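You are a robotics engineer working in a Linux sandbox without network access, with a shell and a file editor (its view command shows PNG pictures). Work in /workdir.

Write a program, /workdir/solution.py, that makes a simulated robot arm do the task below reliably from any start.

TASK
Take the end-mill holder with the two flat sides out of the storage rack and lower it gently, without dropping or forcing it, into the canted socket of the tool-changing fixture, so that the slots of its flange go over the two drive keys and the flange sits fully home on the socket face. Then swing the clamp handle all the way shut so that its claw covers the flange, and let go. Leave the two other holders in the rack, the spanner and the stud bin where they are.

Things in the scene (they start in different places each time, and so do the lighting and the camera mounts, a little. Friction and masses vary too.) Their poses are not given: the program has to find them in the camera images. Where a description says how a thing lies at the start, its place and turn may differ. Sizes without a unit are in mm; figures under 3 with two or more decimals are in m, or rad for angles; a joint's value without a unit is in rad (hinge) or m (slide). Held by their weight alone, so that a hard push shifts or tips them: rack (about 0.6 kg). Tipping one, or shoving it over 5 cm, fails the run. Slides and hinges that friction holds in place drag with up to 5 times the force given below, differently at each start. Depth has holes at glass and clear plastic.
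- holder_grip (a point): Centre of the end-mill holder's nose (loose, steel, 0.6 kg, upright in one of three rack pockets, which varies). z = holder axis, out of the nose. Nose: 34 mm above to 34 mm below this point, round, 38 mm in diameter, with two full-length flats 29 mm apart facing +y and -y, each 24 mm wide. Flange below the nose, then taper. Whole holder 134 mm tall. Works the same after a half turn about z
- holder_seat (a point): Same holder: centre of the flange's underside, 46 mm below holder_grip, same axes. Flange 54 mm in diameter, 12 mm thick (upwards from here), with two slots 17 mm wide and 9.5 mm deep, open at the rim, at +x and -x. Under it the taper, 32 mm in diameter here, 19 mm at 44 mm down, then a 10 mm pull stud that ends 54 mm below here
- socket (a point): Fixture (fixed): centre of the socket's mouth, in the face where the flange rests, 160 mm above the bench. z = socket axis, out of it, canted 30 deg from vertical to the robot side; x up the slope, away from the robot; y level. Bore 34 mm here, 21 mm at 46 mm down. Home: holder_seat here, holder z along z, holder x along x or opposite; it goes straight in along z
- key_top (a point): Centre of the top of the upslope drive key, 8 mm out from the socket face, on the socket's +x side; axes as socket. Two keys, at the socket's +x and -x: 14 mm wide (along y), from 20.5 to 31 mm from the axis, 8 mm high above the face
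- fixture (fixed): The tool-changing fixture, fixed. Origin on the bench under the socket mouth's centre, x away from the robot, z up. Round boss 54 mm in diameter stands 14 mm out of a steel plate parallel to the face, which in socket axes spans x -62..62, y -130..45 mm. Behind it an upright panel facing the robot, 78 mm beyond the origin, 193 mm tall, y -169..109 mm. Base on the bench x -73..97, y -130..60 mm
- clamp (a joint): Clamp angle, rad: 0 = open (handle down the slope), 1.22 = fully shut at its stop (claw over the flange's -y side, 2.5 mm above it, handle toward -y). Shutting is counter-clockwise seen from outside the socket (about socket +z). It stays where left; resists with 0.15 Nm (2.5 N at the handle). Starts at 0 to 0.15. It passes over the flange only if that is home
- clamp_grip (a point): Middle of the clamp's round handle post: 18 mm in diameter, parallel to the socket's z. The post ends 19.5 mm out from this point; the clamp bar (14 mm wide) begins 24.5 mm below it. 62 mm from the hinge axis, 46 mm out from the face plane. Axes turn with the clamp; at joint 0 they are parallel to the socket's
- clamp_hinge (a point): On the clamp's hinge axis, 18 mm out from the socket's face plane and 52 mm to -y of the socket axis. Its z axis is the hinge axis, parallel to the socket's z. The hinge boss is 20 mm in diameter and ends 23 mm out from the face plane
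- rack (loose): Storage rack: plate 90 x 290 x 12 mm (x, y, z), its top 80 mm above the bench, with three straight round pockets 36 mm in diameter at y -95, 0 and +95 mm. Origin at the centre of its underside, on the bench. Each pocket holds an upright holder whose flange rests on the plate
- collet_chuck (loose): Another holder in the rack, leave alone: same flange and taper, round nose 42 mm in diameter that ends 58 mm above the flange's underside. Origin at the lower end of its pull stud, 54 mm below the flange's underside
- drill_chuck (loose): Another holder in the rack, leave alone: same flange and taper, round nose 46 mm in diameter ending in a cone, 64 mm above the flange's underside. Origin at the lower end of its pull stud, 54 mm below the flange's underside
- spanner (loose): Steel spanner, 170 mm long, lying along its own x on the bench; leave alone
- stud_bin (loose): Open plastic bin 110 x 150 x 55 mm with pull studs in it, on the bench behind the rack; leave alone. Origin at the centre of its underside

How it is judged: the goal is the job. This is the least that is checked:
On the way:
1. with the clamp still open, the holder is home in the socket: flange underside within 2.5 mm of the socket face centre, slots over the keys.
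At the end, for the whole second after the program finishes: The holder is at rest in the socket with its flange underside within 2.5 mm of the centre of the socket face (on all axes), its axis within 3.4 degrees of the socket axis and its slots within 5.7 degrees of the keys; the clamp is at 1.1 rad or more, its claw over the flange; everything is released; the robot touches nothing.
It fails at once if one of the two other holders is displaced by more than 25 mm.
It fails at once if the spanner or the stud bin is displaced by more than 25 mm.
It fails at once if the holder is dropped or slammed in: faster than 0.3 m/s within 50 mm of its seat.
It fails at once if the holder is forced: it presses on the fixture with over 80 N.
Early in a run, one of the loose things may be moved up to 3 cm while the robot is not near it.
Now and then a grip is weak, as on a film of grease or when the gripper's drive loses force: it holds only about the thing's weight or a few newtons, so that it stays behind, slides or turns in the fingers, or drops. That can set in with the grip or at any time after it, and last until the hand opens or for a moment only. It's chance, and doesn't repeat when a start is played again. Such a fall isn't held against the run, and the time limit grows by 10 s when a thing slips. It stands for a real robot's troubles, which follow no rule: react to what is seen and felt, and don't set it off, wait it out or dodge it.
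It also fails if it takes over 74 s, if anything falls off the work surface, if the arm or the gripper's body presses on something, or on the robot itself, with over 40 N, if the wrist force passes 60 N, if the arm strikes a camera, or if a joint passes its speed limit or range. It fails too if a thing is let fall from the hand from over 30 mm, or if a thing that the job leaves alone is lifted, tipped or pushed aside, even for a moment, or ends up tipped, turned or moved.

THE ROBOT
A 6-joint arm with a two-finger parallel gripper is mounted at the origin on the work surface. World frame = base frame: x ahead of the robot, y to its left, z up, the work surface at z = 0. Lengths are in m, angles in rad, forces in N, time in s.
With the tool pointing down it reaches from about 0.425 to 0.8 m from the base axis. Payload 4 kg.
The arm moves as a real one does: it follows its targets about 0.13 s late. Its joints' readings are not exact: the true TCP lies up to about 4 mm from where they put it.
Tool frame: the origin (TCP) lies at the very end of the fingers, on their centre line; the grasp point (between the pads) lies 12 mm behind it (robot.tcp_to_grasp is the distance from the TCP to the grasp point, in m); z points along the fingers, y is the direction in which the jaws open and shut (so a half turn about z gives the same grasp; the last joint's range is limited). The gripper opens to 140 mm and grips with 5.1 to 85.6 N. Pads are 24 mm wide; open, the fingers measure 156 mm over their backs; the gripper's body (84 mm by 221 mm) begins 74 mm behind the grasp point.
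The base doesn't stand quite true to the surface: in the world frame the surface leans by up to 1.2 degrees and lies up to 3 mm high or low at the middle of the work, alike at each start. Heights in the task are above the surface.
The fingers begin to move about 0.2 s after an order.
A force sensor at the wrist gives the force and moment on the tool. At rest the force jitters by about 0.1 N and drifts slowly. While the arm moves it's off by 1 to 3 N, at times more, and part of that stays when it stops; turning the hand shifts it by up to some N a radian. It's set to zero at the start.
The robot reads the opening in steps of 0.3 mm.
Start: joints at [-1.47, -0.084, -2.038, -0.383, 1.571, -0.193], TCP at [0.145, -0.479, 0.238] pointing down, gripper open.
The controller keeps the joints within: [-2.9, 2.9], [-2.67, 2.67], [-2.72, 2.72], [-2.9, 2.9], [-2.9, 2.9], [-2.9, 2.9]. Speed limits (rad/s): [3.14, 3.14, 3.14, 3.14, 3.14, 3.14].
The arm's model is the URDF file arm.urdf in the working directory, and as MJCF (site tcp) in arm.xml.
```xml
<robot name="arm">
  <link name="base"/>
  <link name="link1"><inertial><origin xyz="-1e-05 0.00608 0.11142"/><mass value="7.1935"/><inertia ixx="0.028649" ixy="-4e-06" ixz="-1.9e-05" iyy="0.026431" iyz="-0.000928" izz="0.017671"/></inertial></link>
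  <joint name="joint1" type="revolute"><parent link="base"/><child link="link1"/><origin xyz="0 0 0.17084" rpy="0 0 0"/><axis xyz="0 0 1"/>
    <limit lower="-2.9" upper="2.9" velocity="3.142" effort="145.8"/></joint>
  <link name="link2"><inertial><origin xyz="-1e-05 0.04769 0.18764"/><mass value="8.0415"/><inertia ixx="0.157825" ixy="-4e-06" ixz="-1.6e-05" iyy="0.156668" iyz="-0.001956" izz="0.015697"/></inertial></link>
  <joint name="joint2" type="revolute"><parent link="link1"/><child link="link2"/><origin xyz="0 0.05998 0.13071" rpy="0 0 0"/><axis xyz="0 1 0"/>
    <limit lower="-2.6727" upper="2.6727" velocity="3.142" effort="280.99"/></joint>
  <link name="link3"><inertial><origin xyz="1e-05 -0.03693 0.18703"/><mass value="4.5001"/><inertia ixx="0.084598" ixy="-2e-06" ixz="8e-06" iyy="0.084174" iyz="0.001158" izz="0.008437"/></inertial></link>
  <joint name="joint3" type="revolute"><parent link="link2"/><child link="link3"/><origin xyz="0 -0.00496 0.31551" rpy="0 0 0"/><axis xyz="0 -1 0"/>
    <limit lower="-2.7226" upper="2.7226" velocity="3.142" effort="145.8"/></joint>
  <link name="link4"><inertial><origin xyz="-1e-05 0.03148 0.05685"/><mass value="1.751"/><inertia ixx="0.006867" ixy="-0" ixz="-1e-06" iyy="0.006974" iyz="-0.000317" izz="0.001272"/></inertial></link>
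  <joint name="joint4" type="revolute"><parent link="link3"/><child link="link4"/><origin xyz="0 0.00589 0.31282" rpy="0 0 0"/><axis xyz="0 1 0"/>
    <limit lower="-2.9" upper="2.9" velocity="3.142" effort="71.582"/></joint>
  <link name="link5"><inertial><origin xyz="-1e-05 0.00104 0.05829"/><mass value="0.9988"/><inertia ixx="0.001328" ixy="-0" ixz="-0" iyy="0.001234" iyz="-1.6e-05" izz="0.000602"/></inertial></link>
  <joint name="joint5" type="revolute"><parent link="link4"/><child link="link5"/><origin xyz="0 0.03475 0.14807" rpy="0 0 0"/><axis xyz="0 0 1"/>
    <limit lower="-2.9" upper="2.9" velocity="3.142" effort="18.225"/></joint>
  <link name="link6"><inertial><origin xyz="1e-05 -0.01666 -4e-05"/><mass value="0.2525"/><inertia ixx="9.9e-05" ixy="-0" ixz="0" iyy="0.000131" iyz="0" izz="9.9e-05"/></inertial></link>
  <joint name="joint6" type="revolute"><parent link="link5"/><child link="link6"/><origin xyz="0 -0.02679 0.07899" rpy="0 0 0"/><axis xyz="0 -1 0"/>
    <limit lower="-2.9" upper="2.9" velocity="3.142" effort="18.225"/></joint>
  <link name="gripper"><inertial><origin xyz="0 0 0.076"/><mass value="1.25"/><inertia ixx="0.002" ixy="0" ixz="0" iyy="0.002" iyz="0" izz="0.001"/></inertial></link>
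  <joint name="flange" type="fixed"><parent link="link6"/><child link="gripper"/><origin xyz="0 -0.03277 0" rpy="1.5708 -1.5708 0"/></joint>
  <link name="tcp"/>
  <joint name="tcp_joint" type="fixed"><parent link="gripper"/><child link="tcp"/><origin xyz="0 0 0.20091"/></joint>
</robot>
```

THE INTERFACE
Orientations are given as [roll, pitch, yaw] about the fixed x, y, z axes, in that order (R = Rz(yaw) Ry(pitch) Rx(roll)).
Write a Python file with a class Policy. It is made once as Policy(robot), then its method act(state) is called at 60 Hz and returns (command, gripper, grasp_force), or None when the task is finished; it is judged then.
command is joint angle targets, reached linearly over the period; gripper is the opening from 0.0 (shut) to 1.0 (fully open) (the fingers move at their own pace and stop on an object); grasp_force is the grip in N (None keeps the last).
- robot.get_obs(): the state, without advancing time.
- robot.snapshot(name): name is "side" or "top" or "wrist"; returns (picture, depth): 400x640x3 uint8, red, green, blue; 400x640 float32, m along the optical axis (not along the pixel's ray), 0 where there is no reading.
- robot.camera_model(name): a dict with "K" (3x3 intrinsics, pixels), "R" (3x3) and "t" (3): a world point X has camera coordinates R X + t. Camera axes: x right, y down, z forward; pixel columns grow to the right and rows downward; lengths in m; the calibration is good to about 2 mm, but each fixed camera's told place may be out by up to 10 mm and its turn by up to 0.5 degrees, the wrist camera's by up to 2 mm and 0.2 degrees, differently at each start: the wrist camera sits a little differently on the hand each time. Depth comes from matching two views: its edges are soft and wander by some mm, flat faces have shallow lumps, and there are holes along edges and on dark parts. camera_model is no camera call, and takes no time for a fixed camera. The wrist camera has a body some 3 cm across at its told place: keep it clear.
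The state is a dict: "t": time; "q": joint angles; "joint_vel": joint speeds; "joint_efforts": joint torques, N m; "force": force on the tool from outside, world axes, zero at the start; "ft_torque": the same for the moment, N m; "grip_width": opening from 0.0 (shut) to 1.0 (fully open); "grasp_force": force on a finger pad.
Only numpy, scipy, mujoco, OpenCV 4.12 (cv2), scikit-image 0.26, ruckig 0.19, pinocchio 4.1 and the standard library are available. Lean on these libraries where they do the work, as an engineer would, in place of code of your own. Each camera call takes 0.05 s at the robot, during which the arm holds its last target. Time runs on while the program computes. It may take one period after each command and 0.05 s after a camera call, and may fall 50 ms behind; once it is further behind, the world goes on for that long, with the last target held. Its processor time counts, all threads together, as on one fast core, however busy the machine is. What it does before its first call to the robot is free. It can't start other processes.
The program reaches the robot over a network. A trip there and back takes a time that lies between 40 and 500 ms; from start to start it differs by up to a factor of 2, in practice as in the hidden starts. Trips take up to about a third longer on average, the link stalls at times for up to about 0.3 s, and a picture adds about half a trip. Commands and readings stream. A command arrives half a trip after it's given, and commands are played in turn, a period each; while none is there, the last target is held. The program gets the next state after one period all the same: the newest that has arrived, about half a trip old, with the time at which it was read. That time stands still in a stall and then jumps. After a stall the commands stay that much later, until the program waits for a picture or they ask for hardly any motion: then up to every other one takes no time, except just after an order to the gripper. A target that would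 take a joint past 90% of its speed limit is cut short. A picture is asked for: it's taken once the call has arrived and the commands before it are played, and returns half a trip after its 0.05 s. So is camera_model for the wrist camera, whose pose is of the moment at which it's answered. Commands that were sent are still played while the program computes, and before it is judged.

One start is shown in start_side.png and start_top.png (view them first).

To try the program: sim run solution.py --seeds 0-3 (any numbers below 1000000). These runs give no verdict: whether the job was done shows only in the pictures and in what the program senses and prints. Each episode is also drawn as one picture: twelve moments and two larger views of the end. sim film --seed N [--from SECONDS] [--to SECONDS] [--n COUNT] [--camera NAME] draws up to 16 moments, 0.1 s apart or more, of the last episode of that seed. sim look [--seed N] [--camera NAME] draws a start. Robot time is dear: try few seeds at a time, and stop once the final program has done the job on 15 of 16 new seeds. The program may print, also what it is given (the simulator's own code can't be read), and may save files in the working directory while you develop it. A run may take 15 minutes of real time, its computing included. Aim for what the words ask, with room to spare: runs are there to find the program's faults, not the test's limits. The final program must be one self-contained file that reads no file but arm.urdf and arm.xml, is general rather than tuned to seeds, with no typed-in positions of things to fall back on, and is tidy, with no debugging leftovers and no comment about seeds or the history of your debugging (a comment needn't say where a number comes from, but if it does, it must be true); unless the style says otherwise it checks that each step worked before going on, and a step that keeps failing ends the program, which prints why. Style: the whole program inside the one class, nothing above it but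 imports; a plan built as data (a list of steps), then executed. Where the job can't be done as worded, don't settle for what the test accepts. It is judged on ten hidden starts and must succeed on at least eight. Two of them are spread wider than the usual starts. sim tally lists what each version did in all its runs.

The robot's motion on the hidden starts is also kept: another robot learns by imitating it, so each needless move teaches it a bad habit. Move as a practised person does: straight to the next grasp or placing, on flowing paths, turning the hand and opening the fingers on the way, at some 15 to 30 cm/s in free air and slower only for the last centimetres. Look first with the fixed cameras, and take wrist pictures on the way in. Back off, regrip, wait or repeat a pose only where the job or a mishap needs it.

```bash
cd /workdir; ls -la; cat arm.xml; sim --help; nproc
```

View /workdir/start_side.png

View /workdir/start_top.png

```text
total 716
drwxr-xr-x  3 agent agent   4096 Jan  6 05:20 .
drwxr-xr-x 23 root  root    4096 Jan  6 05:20 ..
-rw-r--r--  1 agent agent   3069 Jan  1  1970 arm.urdf
-rw-r--r--  1 agent agent   2104 Jan  1  1970 arm.xml
drwxr-xr-x  2 agent agent   4096 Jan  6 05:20 pics
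-rw-r--r--  1 agent agent 354195 Jan  1  1970 start_side.png
-rw-r--r--  1 agent agent 354860 Jan  1  1970 start_top.png
<mujoco model="arm">
  <compiler angle="radian" eulerseq="XYZ"/>
  <worldbody>
    <body name="link1" pos="0 0 0.17084" euler="0 0 0">
      <joint name="joint1" axis="0 0 1" range="-2.9 2.9" armature="2.16"/>
      <inertial pos="-1e-05 0.00608 0.11142" mass="7.1935" fullinertia="0.028649 0.026431 0.017671 -4e-06 -1.9e-05 -0.000928"/>
      <body name="link2" pos="0 0.05998 0.13071" euler="0 0 0">
        <joint name="joint2" axis="0 1 0" range="-2.6727 2.6727" armature="5.34"/>
        <inertial pos="-1e-05 0.04769 0.18764" mass="8.0415" fullinertia="0.157825 0.156668 0.015697 -4e-06 -1.6e-05 -0.001956"/>
        <body name="link3" pos="0 -0.00496 0.31551" euler="0 0 0">
          <joint name="joint3" axis="0 -1 0" range="-2.7226 2.7226" armature="1.9"/>
          <inertial pos="1e-05 -0.03693 0.18703" mass="4.5001" fullinertia="0.084598 0.084174 0.008437 -2e-06 8e-06 0.001158"/>
          <body name="link4" pos="0 0.00589 0.31282" euler="0 0 0">
            <joint name="joint4" axis="0 1 0" range="-2.9 2.9" armature="0.581"/>
            <inertial pos="-1e-05 0.03148 0.05685" mass="1.751" fullinertia="0.006867 0.006974 0.001272 -0 -1e-06 -0.000317"/>
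            <body name="link5" pos="0 0.03475 0.14807" euler="0 0 0">
              <joint name="joint5" axis="0 0 1" range="-2.9 2.9" armature="0.115"/>
              <inertial pos="-1e-05 0.00104 0.05829" mass="0.9988" fullinertia="0.001328 0.001234 0.000602 -0 -0 -1.6e-05"/>
              <body name="link6" pos="0 -0.02679 0.07899" euler="0 0 0">
                <joint name="joint6" axis="0 -1 0" range="-2.9 2.9" armature="0.103"/>
                <inertial pos="1e-05 -0.01666 -4e-05" mass="0.2525" fullinertia="9.9e-05 0.000131 9.9e-05 -0 0 0"/>
                <body name="gripper" pos="0 -0.03277 0" euler="1.5708 -1.5708 0">
                  <inertial pos="0 0 0.076" mass="1.25" diaginertia="0.002 0.002 0.001"/>
                  <site name="tcp" pos="0 0 0.20091"/>
                </body>
              </body>
            </body>
          </body>
        </body>
      </body>
    </body>
  </worldbody>
</mujoco>usage: sim [-h] {run,look,film,tally} ...

positional arguments:
  {run,look,film,tally}

options:
  -h, --help            show this help message and exit
4
```

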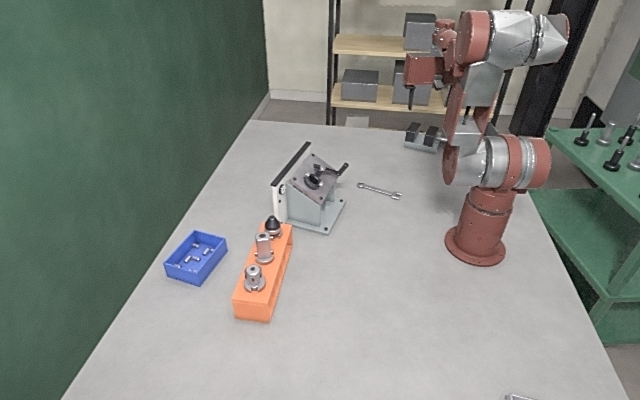

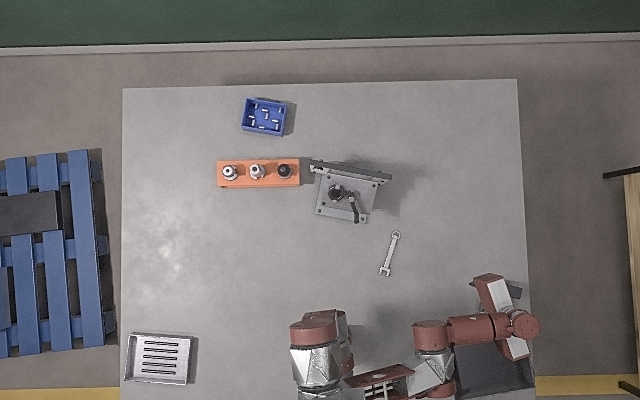

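```bash
cd /workdir; for c in run look film tally; do sim $c -h; done; ls pics; sim tally; python -c "import numpy,scipy,mujoco;print(numpy.__version__,scipy.__version__,mujoco.__version__)"; python -c "import matplotlib"
```

```text
usage: sim run [-h] [--seeds SEEDS] [--film] program

positional arguments:
  program

options:
  -h, --help     show this help message and exit
  --seeds SEEDS
  --film
usage: sim look [-h] [--seed SEED] [--camera CAMERA]

options:
  -h, --help       show this help message and exit
  --seed SEED
  --camera CAMERA
usage: sim film [-h] [--seed SEED] [--from START] [--to STOP] [--n N]
                [--camera CAMERA]

options:
  -h, --help       show this help message and exit
  --seed SEED
  --from START
  --to STOP
  --n N
  --camera CAMERA
usage: sim tally [-h] [program]

positional arguments:
  program

options:
  -h, --help  show this help message and exit
no runs yet
2.3.5 1.16.1 3.10.0
Traceback (most recent call last):
  File "<string>", line 1, in <module>
    import matplotlib
ModuleNotFoundError: No module named 'matplotlib'
```

```bash
cd /workdir; mkdir -p data; cat > probe.py <<'E'
import numpy as np, pickle, time, os, glob
class Policy:
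    def __init__(s, robot):
        s.r=robot
        d={}
        print([a for a in dir(robot) if not a.startswith('_')], robot.tcp_to_grasp)
        d['obs']=robot.get_obs(); print(d['obs'])
        for n in ['top','side','wrist']:
            d[n]=robot.snapshot(n)+(robot.camera_model(n),)
            print(n,d[n][2], robot.get_obs()['t'])
        k=len(glob.glob('data/p*.pkl'))
        pickle.dump(d,open('data/p%d.pkl'%k,'wb'))
    def act(s,st): return None
E
sim run probe.py --seeds 0-0; sim run probe.py --seeds 1-7 | grep -v "^ " | cut -c1-150 | tail -20; ls data pics
```

```text
seed 0: ran (1.86 s)
  peaks (forces smoothed over 0.04 s; joint_speed as a share of its limit): {'wrist_N': 0.09, 'joint_speed': 0.0}
  printed:
    ['IKError', 'camera_model', 'get_obs', 'snapshot', 'tcp_to_grasp'] 0.0115
    {'t': 0.0, 'q': array([-1.46933651, -0.08378213, -2.04728921, -0.37854909,  1.57085432,
           -0.19250308]), 'joint_vel': array([-7.95188797e-04,  3.35133448e-05, -6.85562543e-05, -6.06327236e-04,
           -1.46077037e-03, -3.53355097e-05]), 'joint_efforts': array([-3.24980503e-01, -2.54248995e+01,  2.59200777e+01, -6.14070817e+00,
           -1.93070856e-02,  1.33078447e-02]), 'force': array([0., 0., 0.]), 'ft_torque': array([-3.22737536e-05, -4.54102024e-04,  2.74691037e-04]), 'grasp_force': 0.0, 'grip_width': 0.9993236508614554}
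    top {'K': array([[441.85687356,   0.        , 317.54235464],
           [  0.        , 441.85687356, 198.52411688],
           [  0.        ,   0.        ,   1.        ]]), 'R': array([[-0.01016011, -0.99984054, -0.01468532],
           [-0.99645957,  0.01134929, -0.08330378],
           [ 0.08345717,  0.01378695, -0.99641599]]), 't': array([0.02486463, 0.52889846, 1.56776251])} 0.1167
    side {'K': array([[382.89379621,   0.        , 315.26890881],
           [  0.        , 382.89379621, 196.41485405],
           [  0.        ,   0.        ,   1.        ]]), 'R': array([[-0.98385501, -0.17865269,  0.01060801],
           [-0.12100415,  0.62036667, -0.77492141],
           [ 0.13186094, -0.76369393, -0.63196858]]), 't': array([0.5135694 , 0.14067836, 1.16393518])} 0.2667
    wrist {'K': array([[278.05711462,   0.        , 319.45937347],
           [  0.        , 278.05711462, 194.03004806],
           [  0.        ,   0.        ,   1.        ]]), 'R': array([[-0.95665936, -0.29119681, -0.00270037],
           [-0.28165613,  0.92288041,  0.26260535],
           [-0.07397772,  0.25198444, -0.96489955]]), 't': array([-0.0231705 ,  0.44340143,  0.54898422])} 0.525
1 run
seed 1: ran (1.96 s)
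seed 2: ran (1.77 s)
seed 3: ran (1.93 s)
seed 4: ran (1.97 s)
seed 5: ran (1.99 s)
seed 6: ran (1.99 s)
seed 7: ran (1.78 s)
7 run
data:
p0.pkl
p1.pkl
p2.pkl
p3.pkl
p4.pkl
p5.pkl
p6.pkl
p7.pkl

pics:
```

```bash
cd /workdir; cat > v.py <<'E'
import numpy as np,pickle,cv2,mujoco
m=mujoco.MjModel.from_xml_path('arm.xml');dd=mujoco.MjData(m)
T=[];S=[];D=[]
np.set_printoptions(precision=4,suppress=True)
for k in range(8):
    d=pickle.load(open(f'data/p{k}.pkl','rb'))
    T.append(d['top'][0][...,::-1]);S.append(d['side'][0][...,::-1])
    dd.qpos[:]=d['obs']['q'];mujoco.mj_kinematics(m,dd)
    p=dd.site_xpos[0];R=dd.site_xmat[0].reshape(3,3)
    c=d['wrist'][2]
    print(p,'cam in tool',R.T@(-c['R'].T@c['t']-p),(R.T@c['R'].T).ravel(),c['K'][0,0],c['K'][:2,2])
    for n in['top','side']:
        c=d[n][2];print('   ',n,-c['R'].T@c['t'],c['K'][0,0])
print(R)
cv2.imwrite('pics/tops.png',np.vstack([np.hstack(T[i:i+2]) for i in range(0,8,2)]))
cv2.imwrite('pics/sides.png',np.vstack([np.hstack(S[i:i+2]) for i in range(0,8,2)]))
d=pickle.load(open(f'data/p0.pkl','rb'))
def col(z,a,b):
    i=cv2.applyColorMap(np.uint8(np.clip((z-a)/(b-a),0,1)*255),cv2.COLORMAP_TURBO);i[z==0]=0;return i
def H(s):
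    _,z,c=s;v,u=np.mgrid[:400,:640];P=np.stack([u,v,np.ones_like(u)],-1)@np.linalg.inv(c['K']).T*z[...,None]
    return np.where(z>0,((P-c['t'])@c['R'])[...,2],0)
cv2.imwrite('pics/d.png',np.vstack([np.hstack([d[n][0][...,::-1],col(H(d[n]),-.02,.22)]) for n in['top','side','wrist']]))
E
python v.py
```

View /workdir/pics/tops.png

View /workdir/pics/d.png

```text
[ 0.1444 -0.4738  0.2326] cam in tool [ 0.0742  0.0239 -0.1817] [ 0.0015 -0.9685 -0.2492  1.      0.0015  0.0005 -0.0001 -0.2492  0.9685] 278.05711462409334 [319.4594 194.03  ]
    top [ 0.3964 -0.0028  1.6066] 441.8568735648912
    side [0.3688 0.8934 0.8391] 382.89379621393715
[ 0.1444 -0.4738  0.2326] cam in tool [ 0.0742  0.0239 -0.1817] [ 0.0015 -0.9685 -0.2492  1.      0.0014  0.0005 -0.0001 -0.2492  0.9685] 278.05711462409334 [319.4594 194.03  ]
    top [0.4013 0.0074 1.6345] 441.8568735648912
    side [0.3483 0.921  0.842 ] 382.89379621393715
[ 0.1444 -0.4738  0.2326] cam in tool [ 0.0742  0.0239 -0.1817] [ 0.0015 -0.9685 -0.2492  1.      0.0014  0.0005 -0.0001 -0.2492  0.9685] 278.05711462409334 [319.4594 194.03  ]
    top [0.3888 0.0239 1.6346] 441.8568735648912
    side [0.3657 0.9131 0.8768] 382.89379621393715
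[ 0.1444 -0.4738  0.2326] cam in tool [ 0.0742  0.0239 -0.1817] [ 0.0015 -0.9685 -0.2492  1.      0.0015  0.0005 -0.0001 -0.2492  0.9685] 278.05711462409334 [319.4594 194.03  ]
    top [0.3739 0.009  1.6245] 441.8568735648912
    side [0.3684 0.907  0.8542] 382.89379621393715
[ 0.1444 -0.4738  0.2326] cam in tool [ 0.0742  0.0239 -0.1817] [ 0.0015 -0.9685 -0.2492  1.      0.0015  0.0005 -0.0001 -0.2492  0.9685] 278.05711462409334 [319.4594 194.03  ]
    top [ 0.3758 -0.0047  1.626 ] 441.8568735648912
    side [0.3838 0.8783 0.8685] 382.89379621393715
[ 0.1444 -0.4738  0.2326] cam in tool [ 0.0742  0.0239 -0.1817] [ 0.0015 -0.9685 -0.2492  1.      0.0015  0.0005 -0.0001 -0.2492  0.9685] 278.05711462409334 [319.4594 194.03  ]
    top [0.386  0.0197 1.6152] 441.8568735648912
    side [0.3492 0.9032 0.8618] 382.89379621393715
[ 0.1444 -0.4738  0.2326] cam in tool [ 0.0742  0.0239 -0.1817] [ 0.0015 -0.9685 -0.2492  1.      0.0015  0.0005 -0.0001 -0.2492  0.9685] 278.05711462409334 [319.4594 194.03  ]
    top [ 0.4113 -0.0053  1.6202] 441.8568735648912
    side [0.3672 0.8974 0.8556] 382.89379621393715
[ 0.1444 -0.4738  0.2326] cam in tool [ 0.0742  0.0239 -0.1817] [ 0.0015 -0.9685 -0.2492  1.      0.0014  0.0005 -0.0001 -0.2492  0.9685] 278.05711462409334 [319.4594 194.03  ]
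    top [ 0.3698 -0.0023  1.6094] 441.8568735648912
    side [0.3493 0.891  0.8619] 382.89379621393715
[[ 0.2897 -0.9571 -0.0014]
 [-0.957  -0.2897  0.0141]
 [-0.0139 -0.0028 -0.9999]]
```

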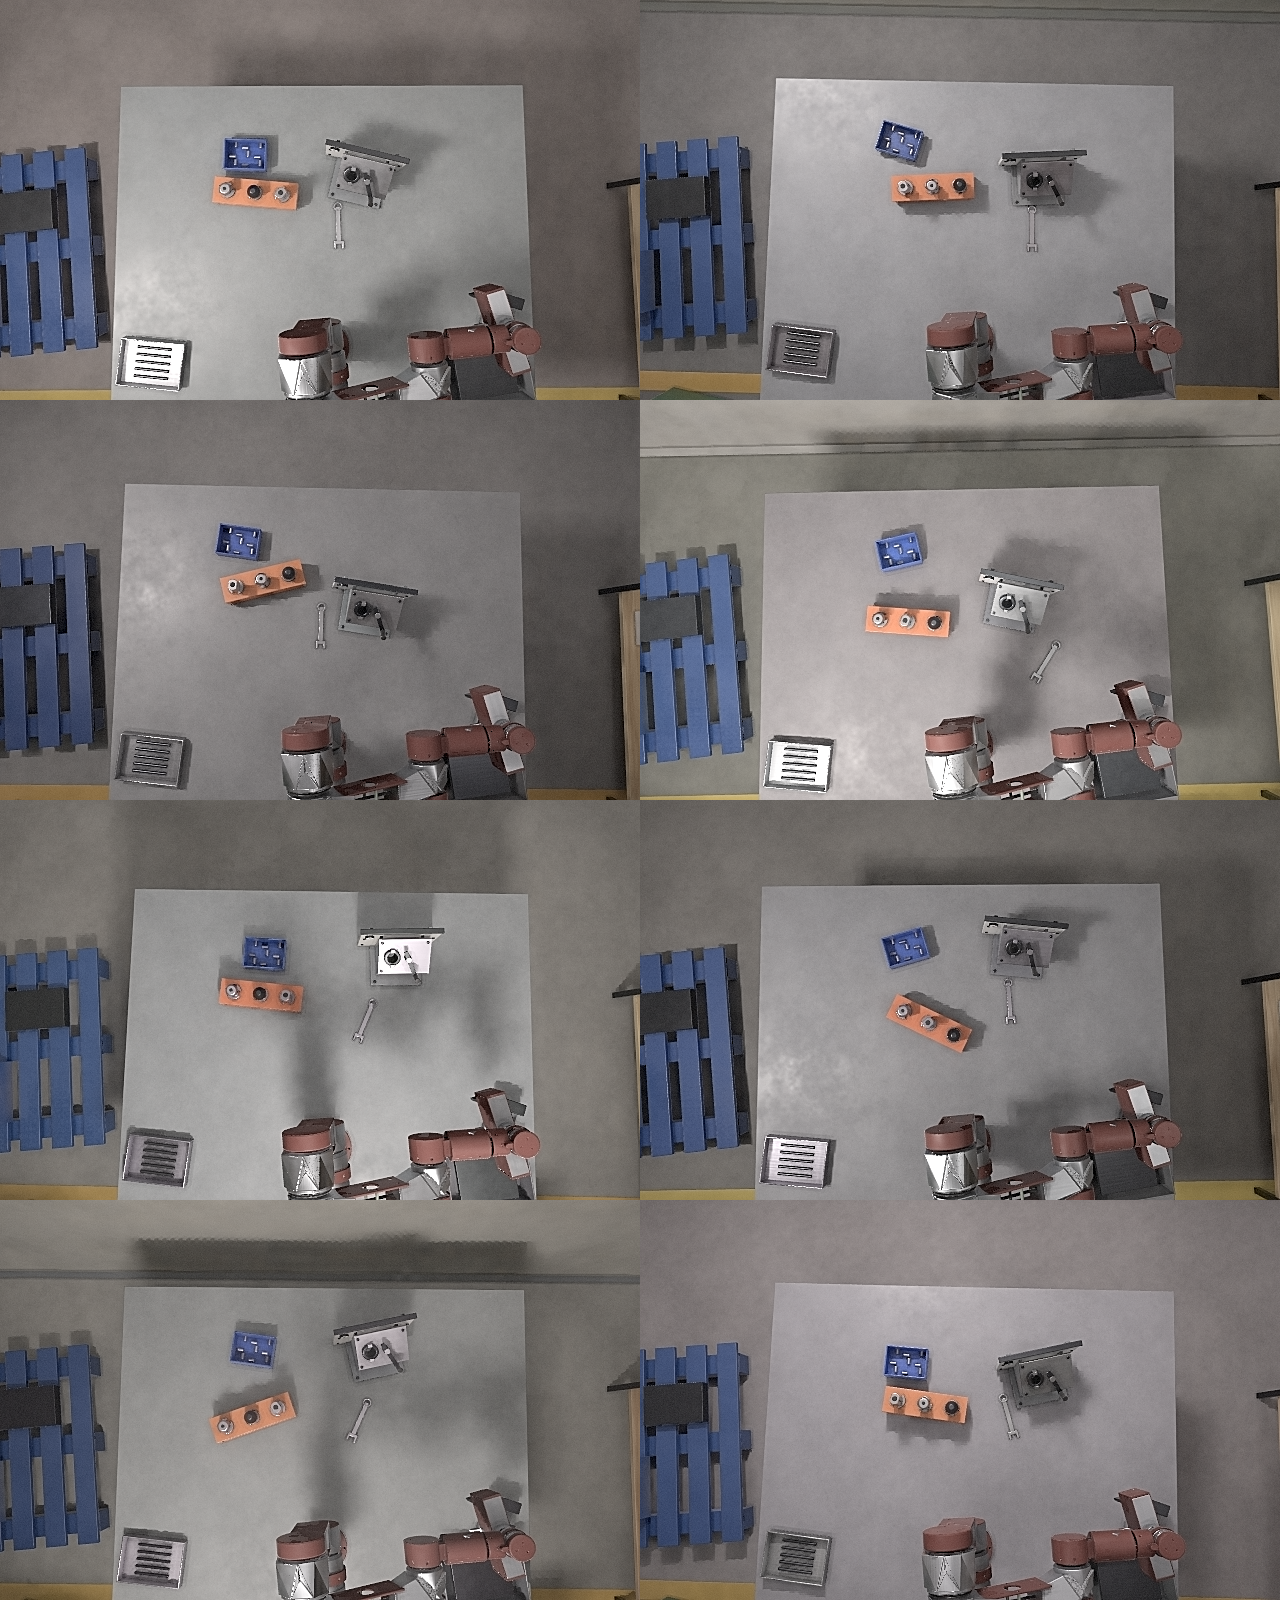

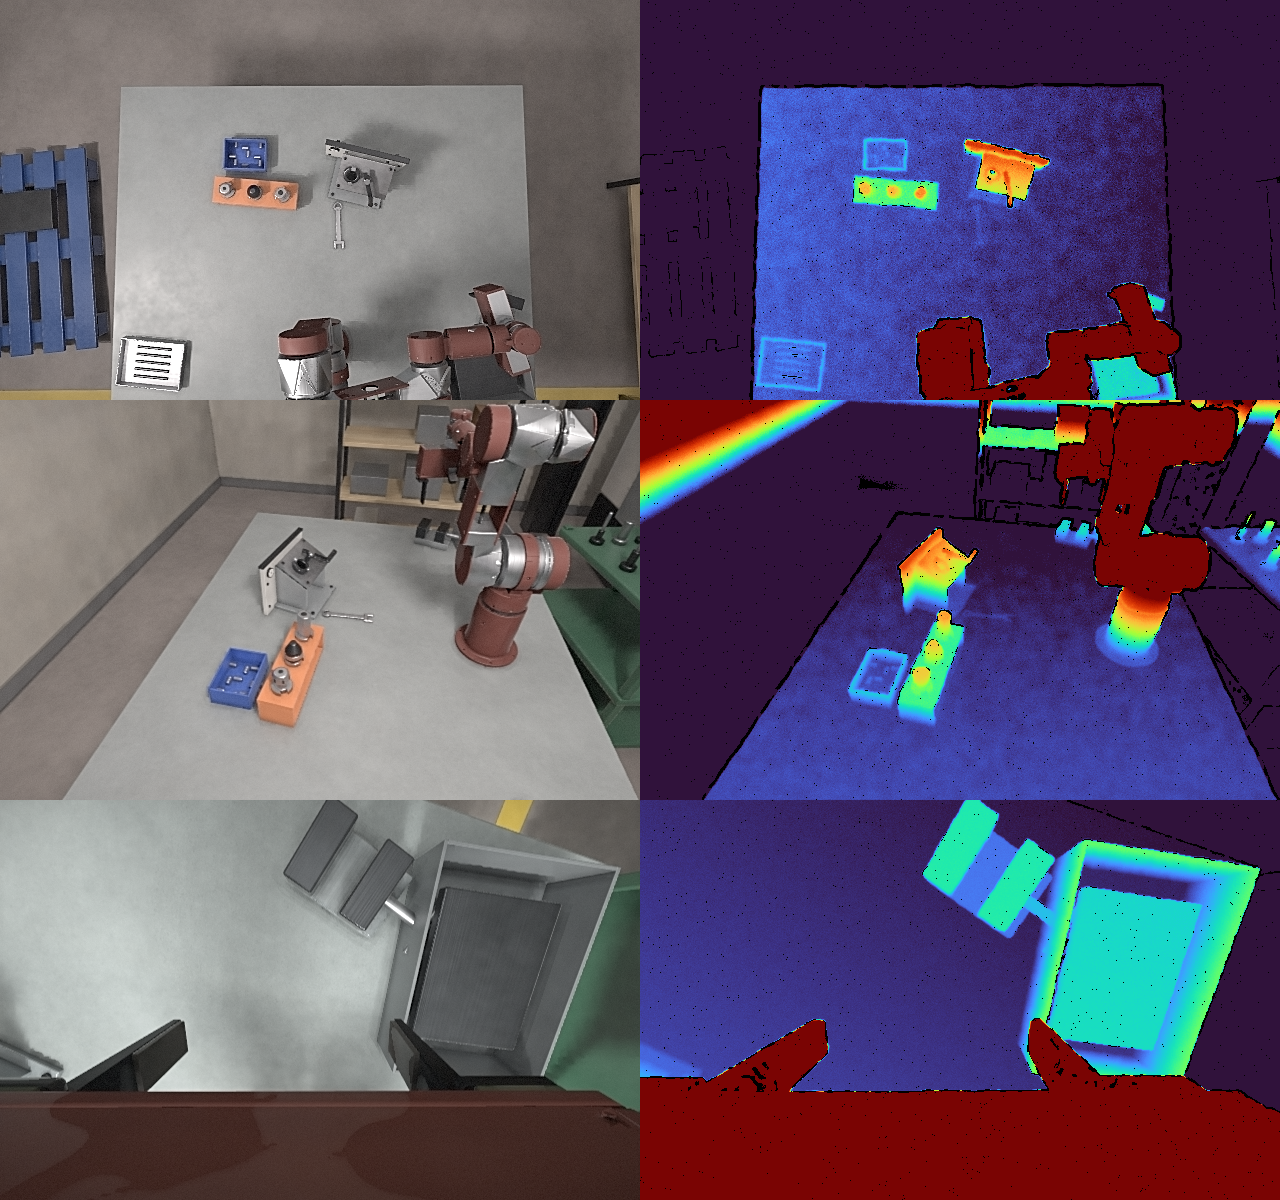

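```bash
cd /workdir; cat > c.py <<'E'
import numpy as np,pickle,cv2,time
from scipy.spatial.transform import Rotation as Rot
np.set_printoptions(precision=4,suppress=True)
def cloud(z,c):
    v,u=np.nonzero(z>0);K=c['K'];d=z[v,u]
    P=np.stack([(u-K[0,2])/K[0,0]*d,(v-K[1,2])/K[1,1]*d,d],1)
    return (P-c['t'])@c['R']
def bench(P):
    Q=P[(np.abs(P[:,2])<.04)&(P[:,0]>.1)&(P[:,0]<.95)&(np.abs(P[:,1])<.55)][::7]
    A=np.c_[Q[:,:2],np.ones(len(Q))];k=np.ones(len(Q),bool)
    for tol in(.02,.01,.007,.007):
        w=np.linalg.lstsq(A[k],Q[k,2],rcond=None)[0];k=np.abs(A@w-Q[:,2])<tol
    return w,np.std((A@w-Q[:,2])[k])
if __name__=='__main__':
  O=[]
  for k in range(8):
    d=pickle.load(open(f'data/p{k}.pkl','rb'));row=[]
    for n in['top','side']:
        P=cloud(d[n][1],d[n][2]);w,s=bench(P);print(k,n,w,w@[.6,0,1],s)
        P[:,2]-=P[:,:2]@w[:2]+w[2]
        H=np.full((160,300),-1.,np.float32);i=np.int32((.95-P[:,0])/.004);j=np.int32((.6-P[:,1])/.004)
        ok=(i>=0)&(i<160)&(j>=0)&(j<300);np.maximum.at(H,(i[ok],j[ok]),P[ok,2])
        im=cv2.applyColorMap(np.uint8(np.clip(H/.22,0,1)*255),cv2.COLORMAP_TURBO);im[H==-1]=0
        row.append(cv2.resize(im[:,30:250],None,fx=3,fy=3,interpolation=0))
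    O.append(np.hstack(row))
  cv2.imwrite('pics/h.png',np.vstack(O[:3]))
E
python c.py
```

View /workdir/pics/h.png

```text
0 top [ 0.0041  0.0173 -0.007 ] -0.0045147041789092915 0.0033263055617476617
0 side [-0.0018  0.0195 -0.0113] -0.01235301089903759 0.0020098881720661426
1 top [ 0.0037  0.0101 -0.0019] 0.00035630582861858164 0.0033420008622428825
1 side [0.0071 0.0071 0.0003] 0.004492351878545327 0.0020437180573710367
2 top [0.0089 0.0172 0.0002] 0.00552466020924229 0.0033097712461069772
2 side [ 0.0121  0.019  -0.017 ] -0.009771994948885511 0.002139787384052399
3 top [ 0.0024  0.0232 -0.0049] -0.0034861405102870387 0.0033104077597044326
3 side [ 0.0014  0.0143 -0.0069] -0.006023186771052783 0.002078928362772447
4 top [ 0.0028  0.016  -0.016 ] -0.014312395057351483 0.0033954917840289547
4 side [ 0.0012  0.02   -0.013 ] -0.012289208822339071 0.0020435336439139514
5 top [ 0.0047  0.0163 -0.0097] -0.006868983850297902 0.003378682516591662
5 side [ 0.0074  0.0194 -0.0094] -0.004969873646432458 0.002064155271408442
6 top [ 0.0072  0.0091 -0.0079] -0.003570795746792364 0.003366578198708959
6 side [ 0.0114  0.0147 -0.0105] -0.003675757919150636 0.002052131078439758
7 top [ 0.0108  0.0151 -0.0112] -0.004759767152254213 0.0033293985704225394
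7 side [ 0.0047  0.0158 -0.0041] -0.0012535590028183862 0.0020225536852612877
```

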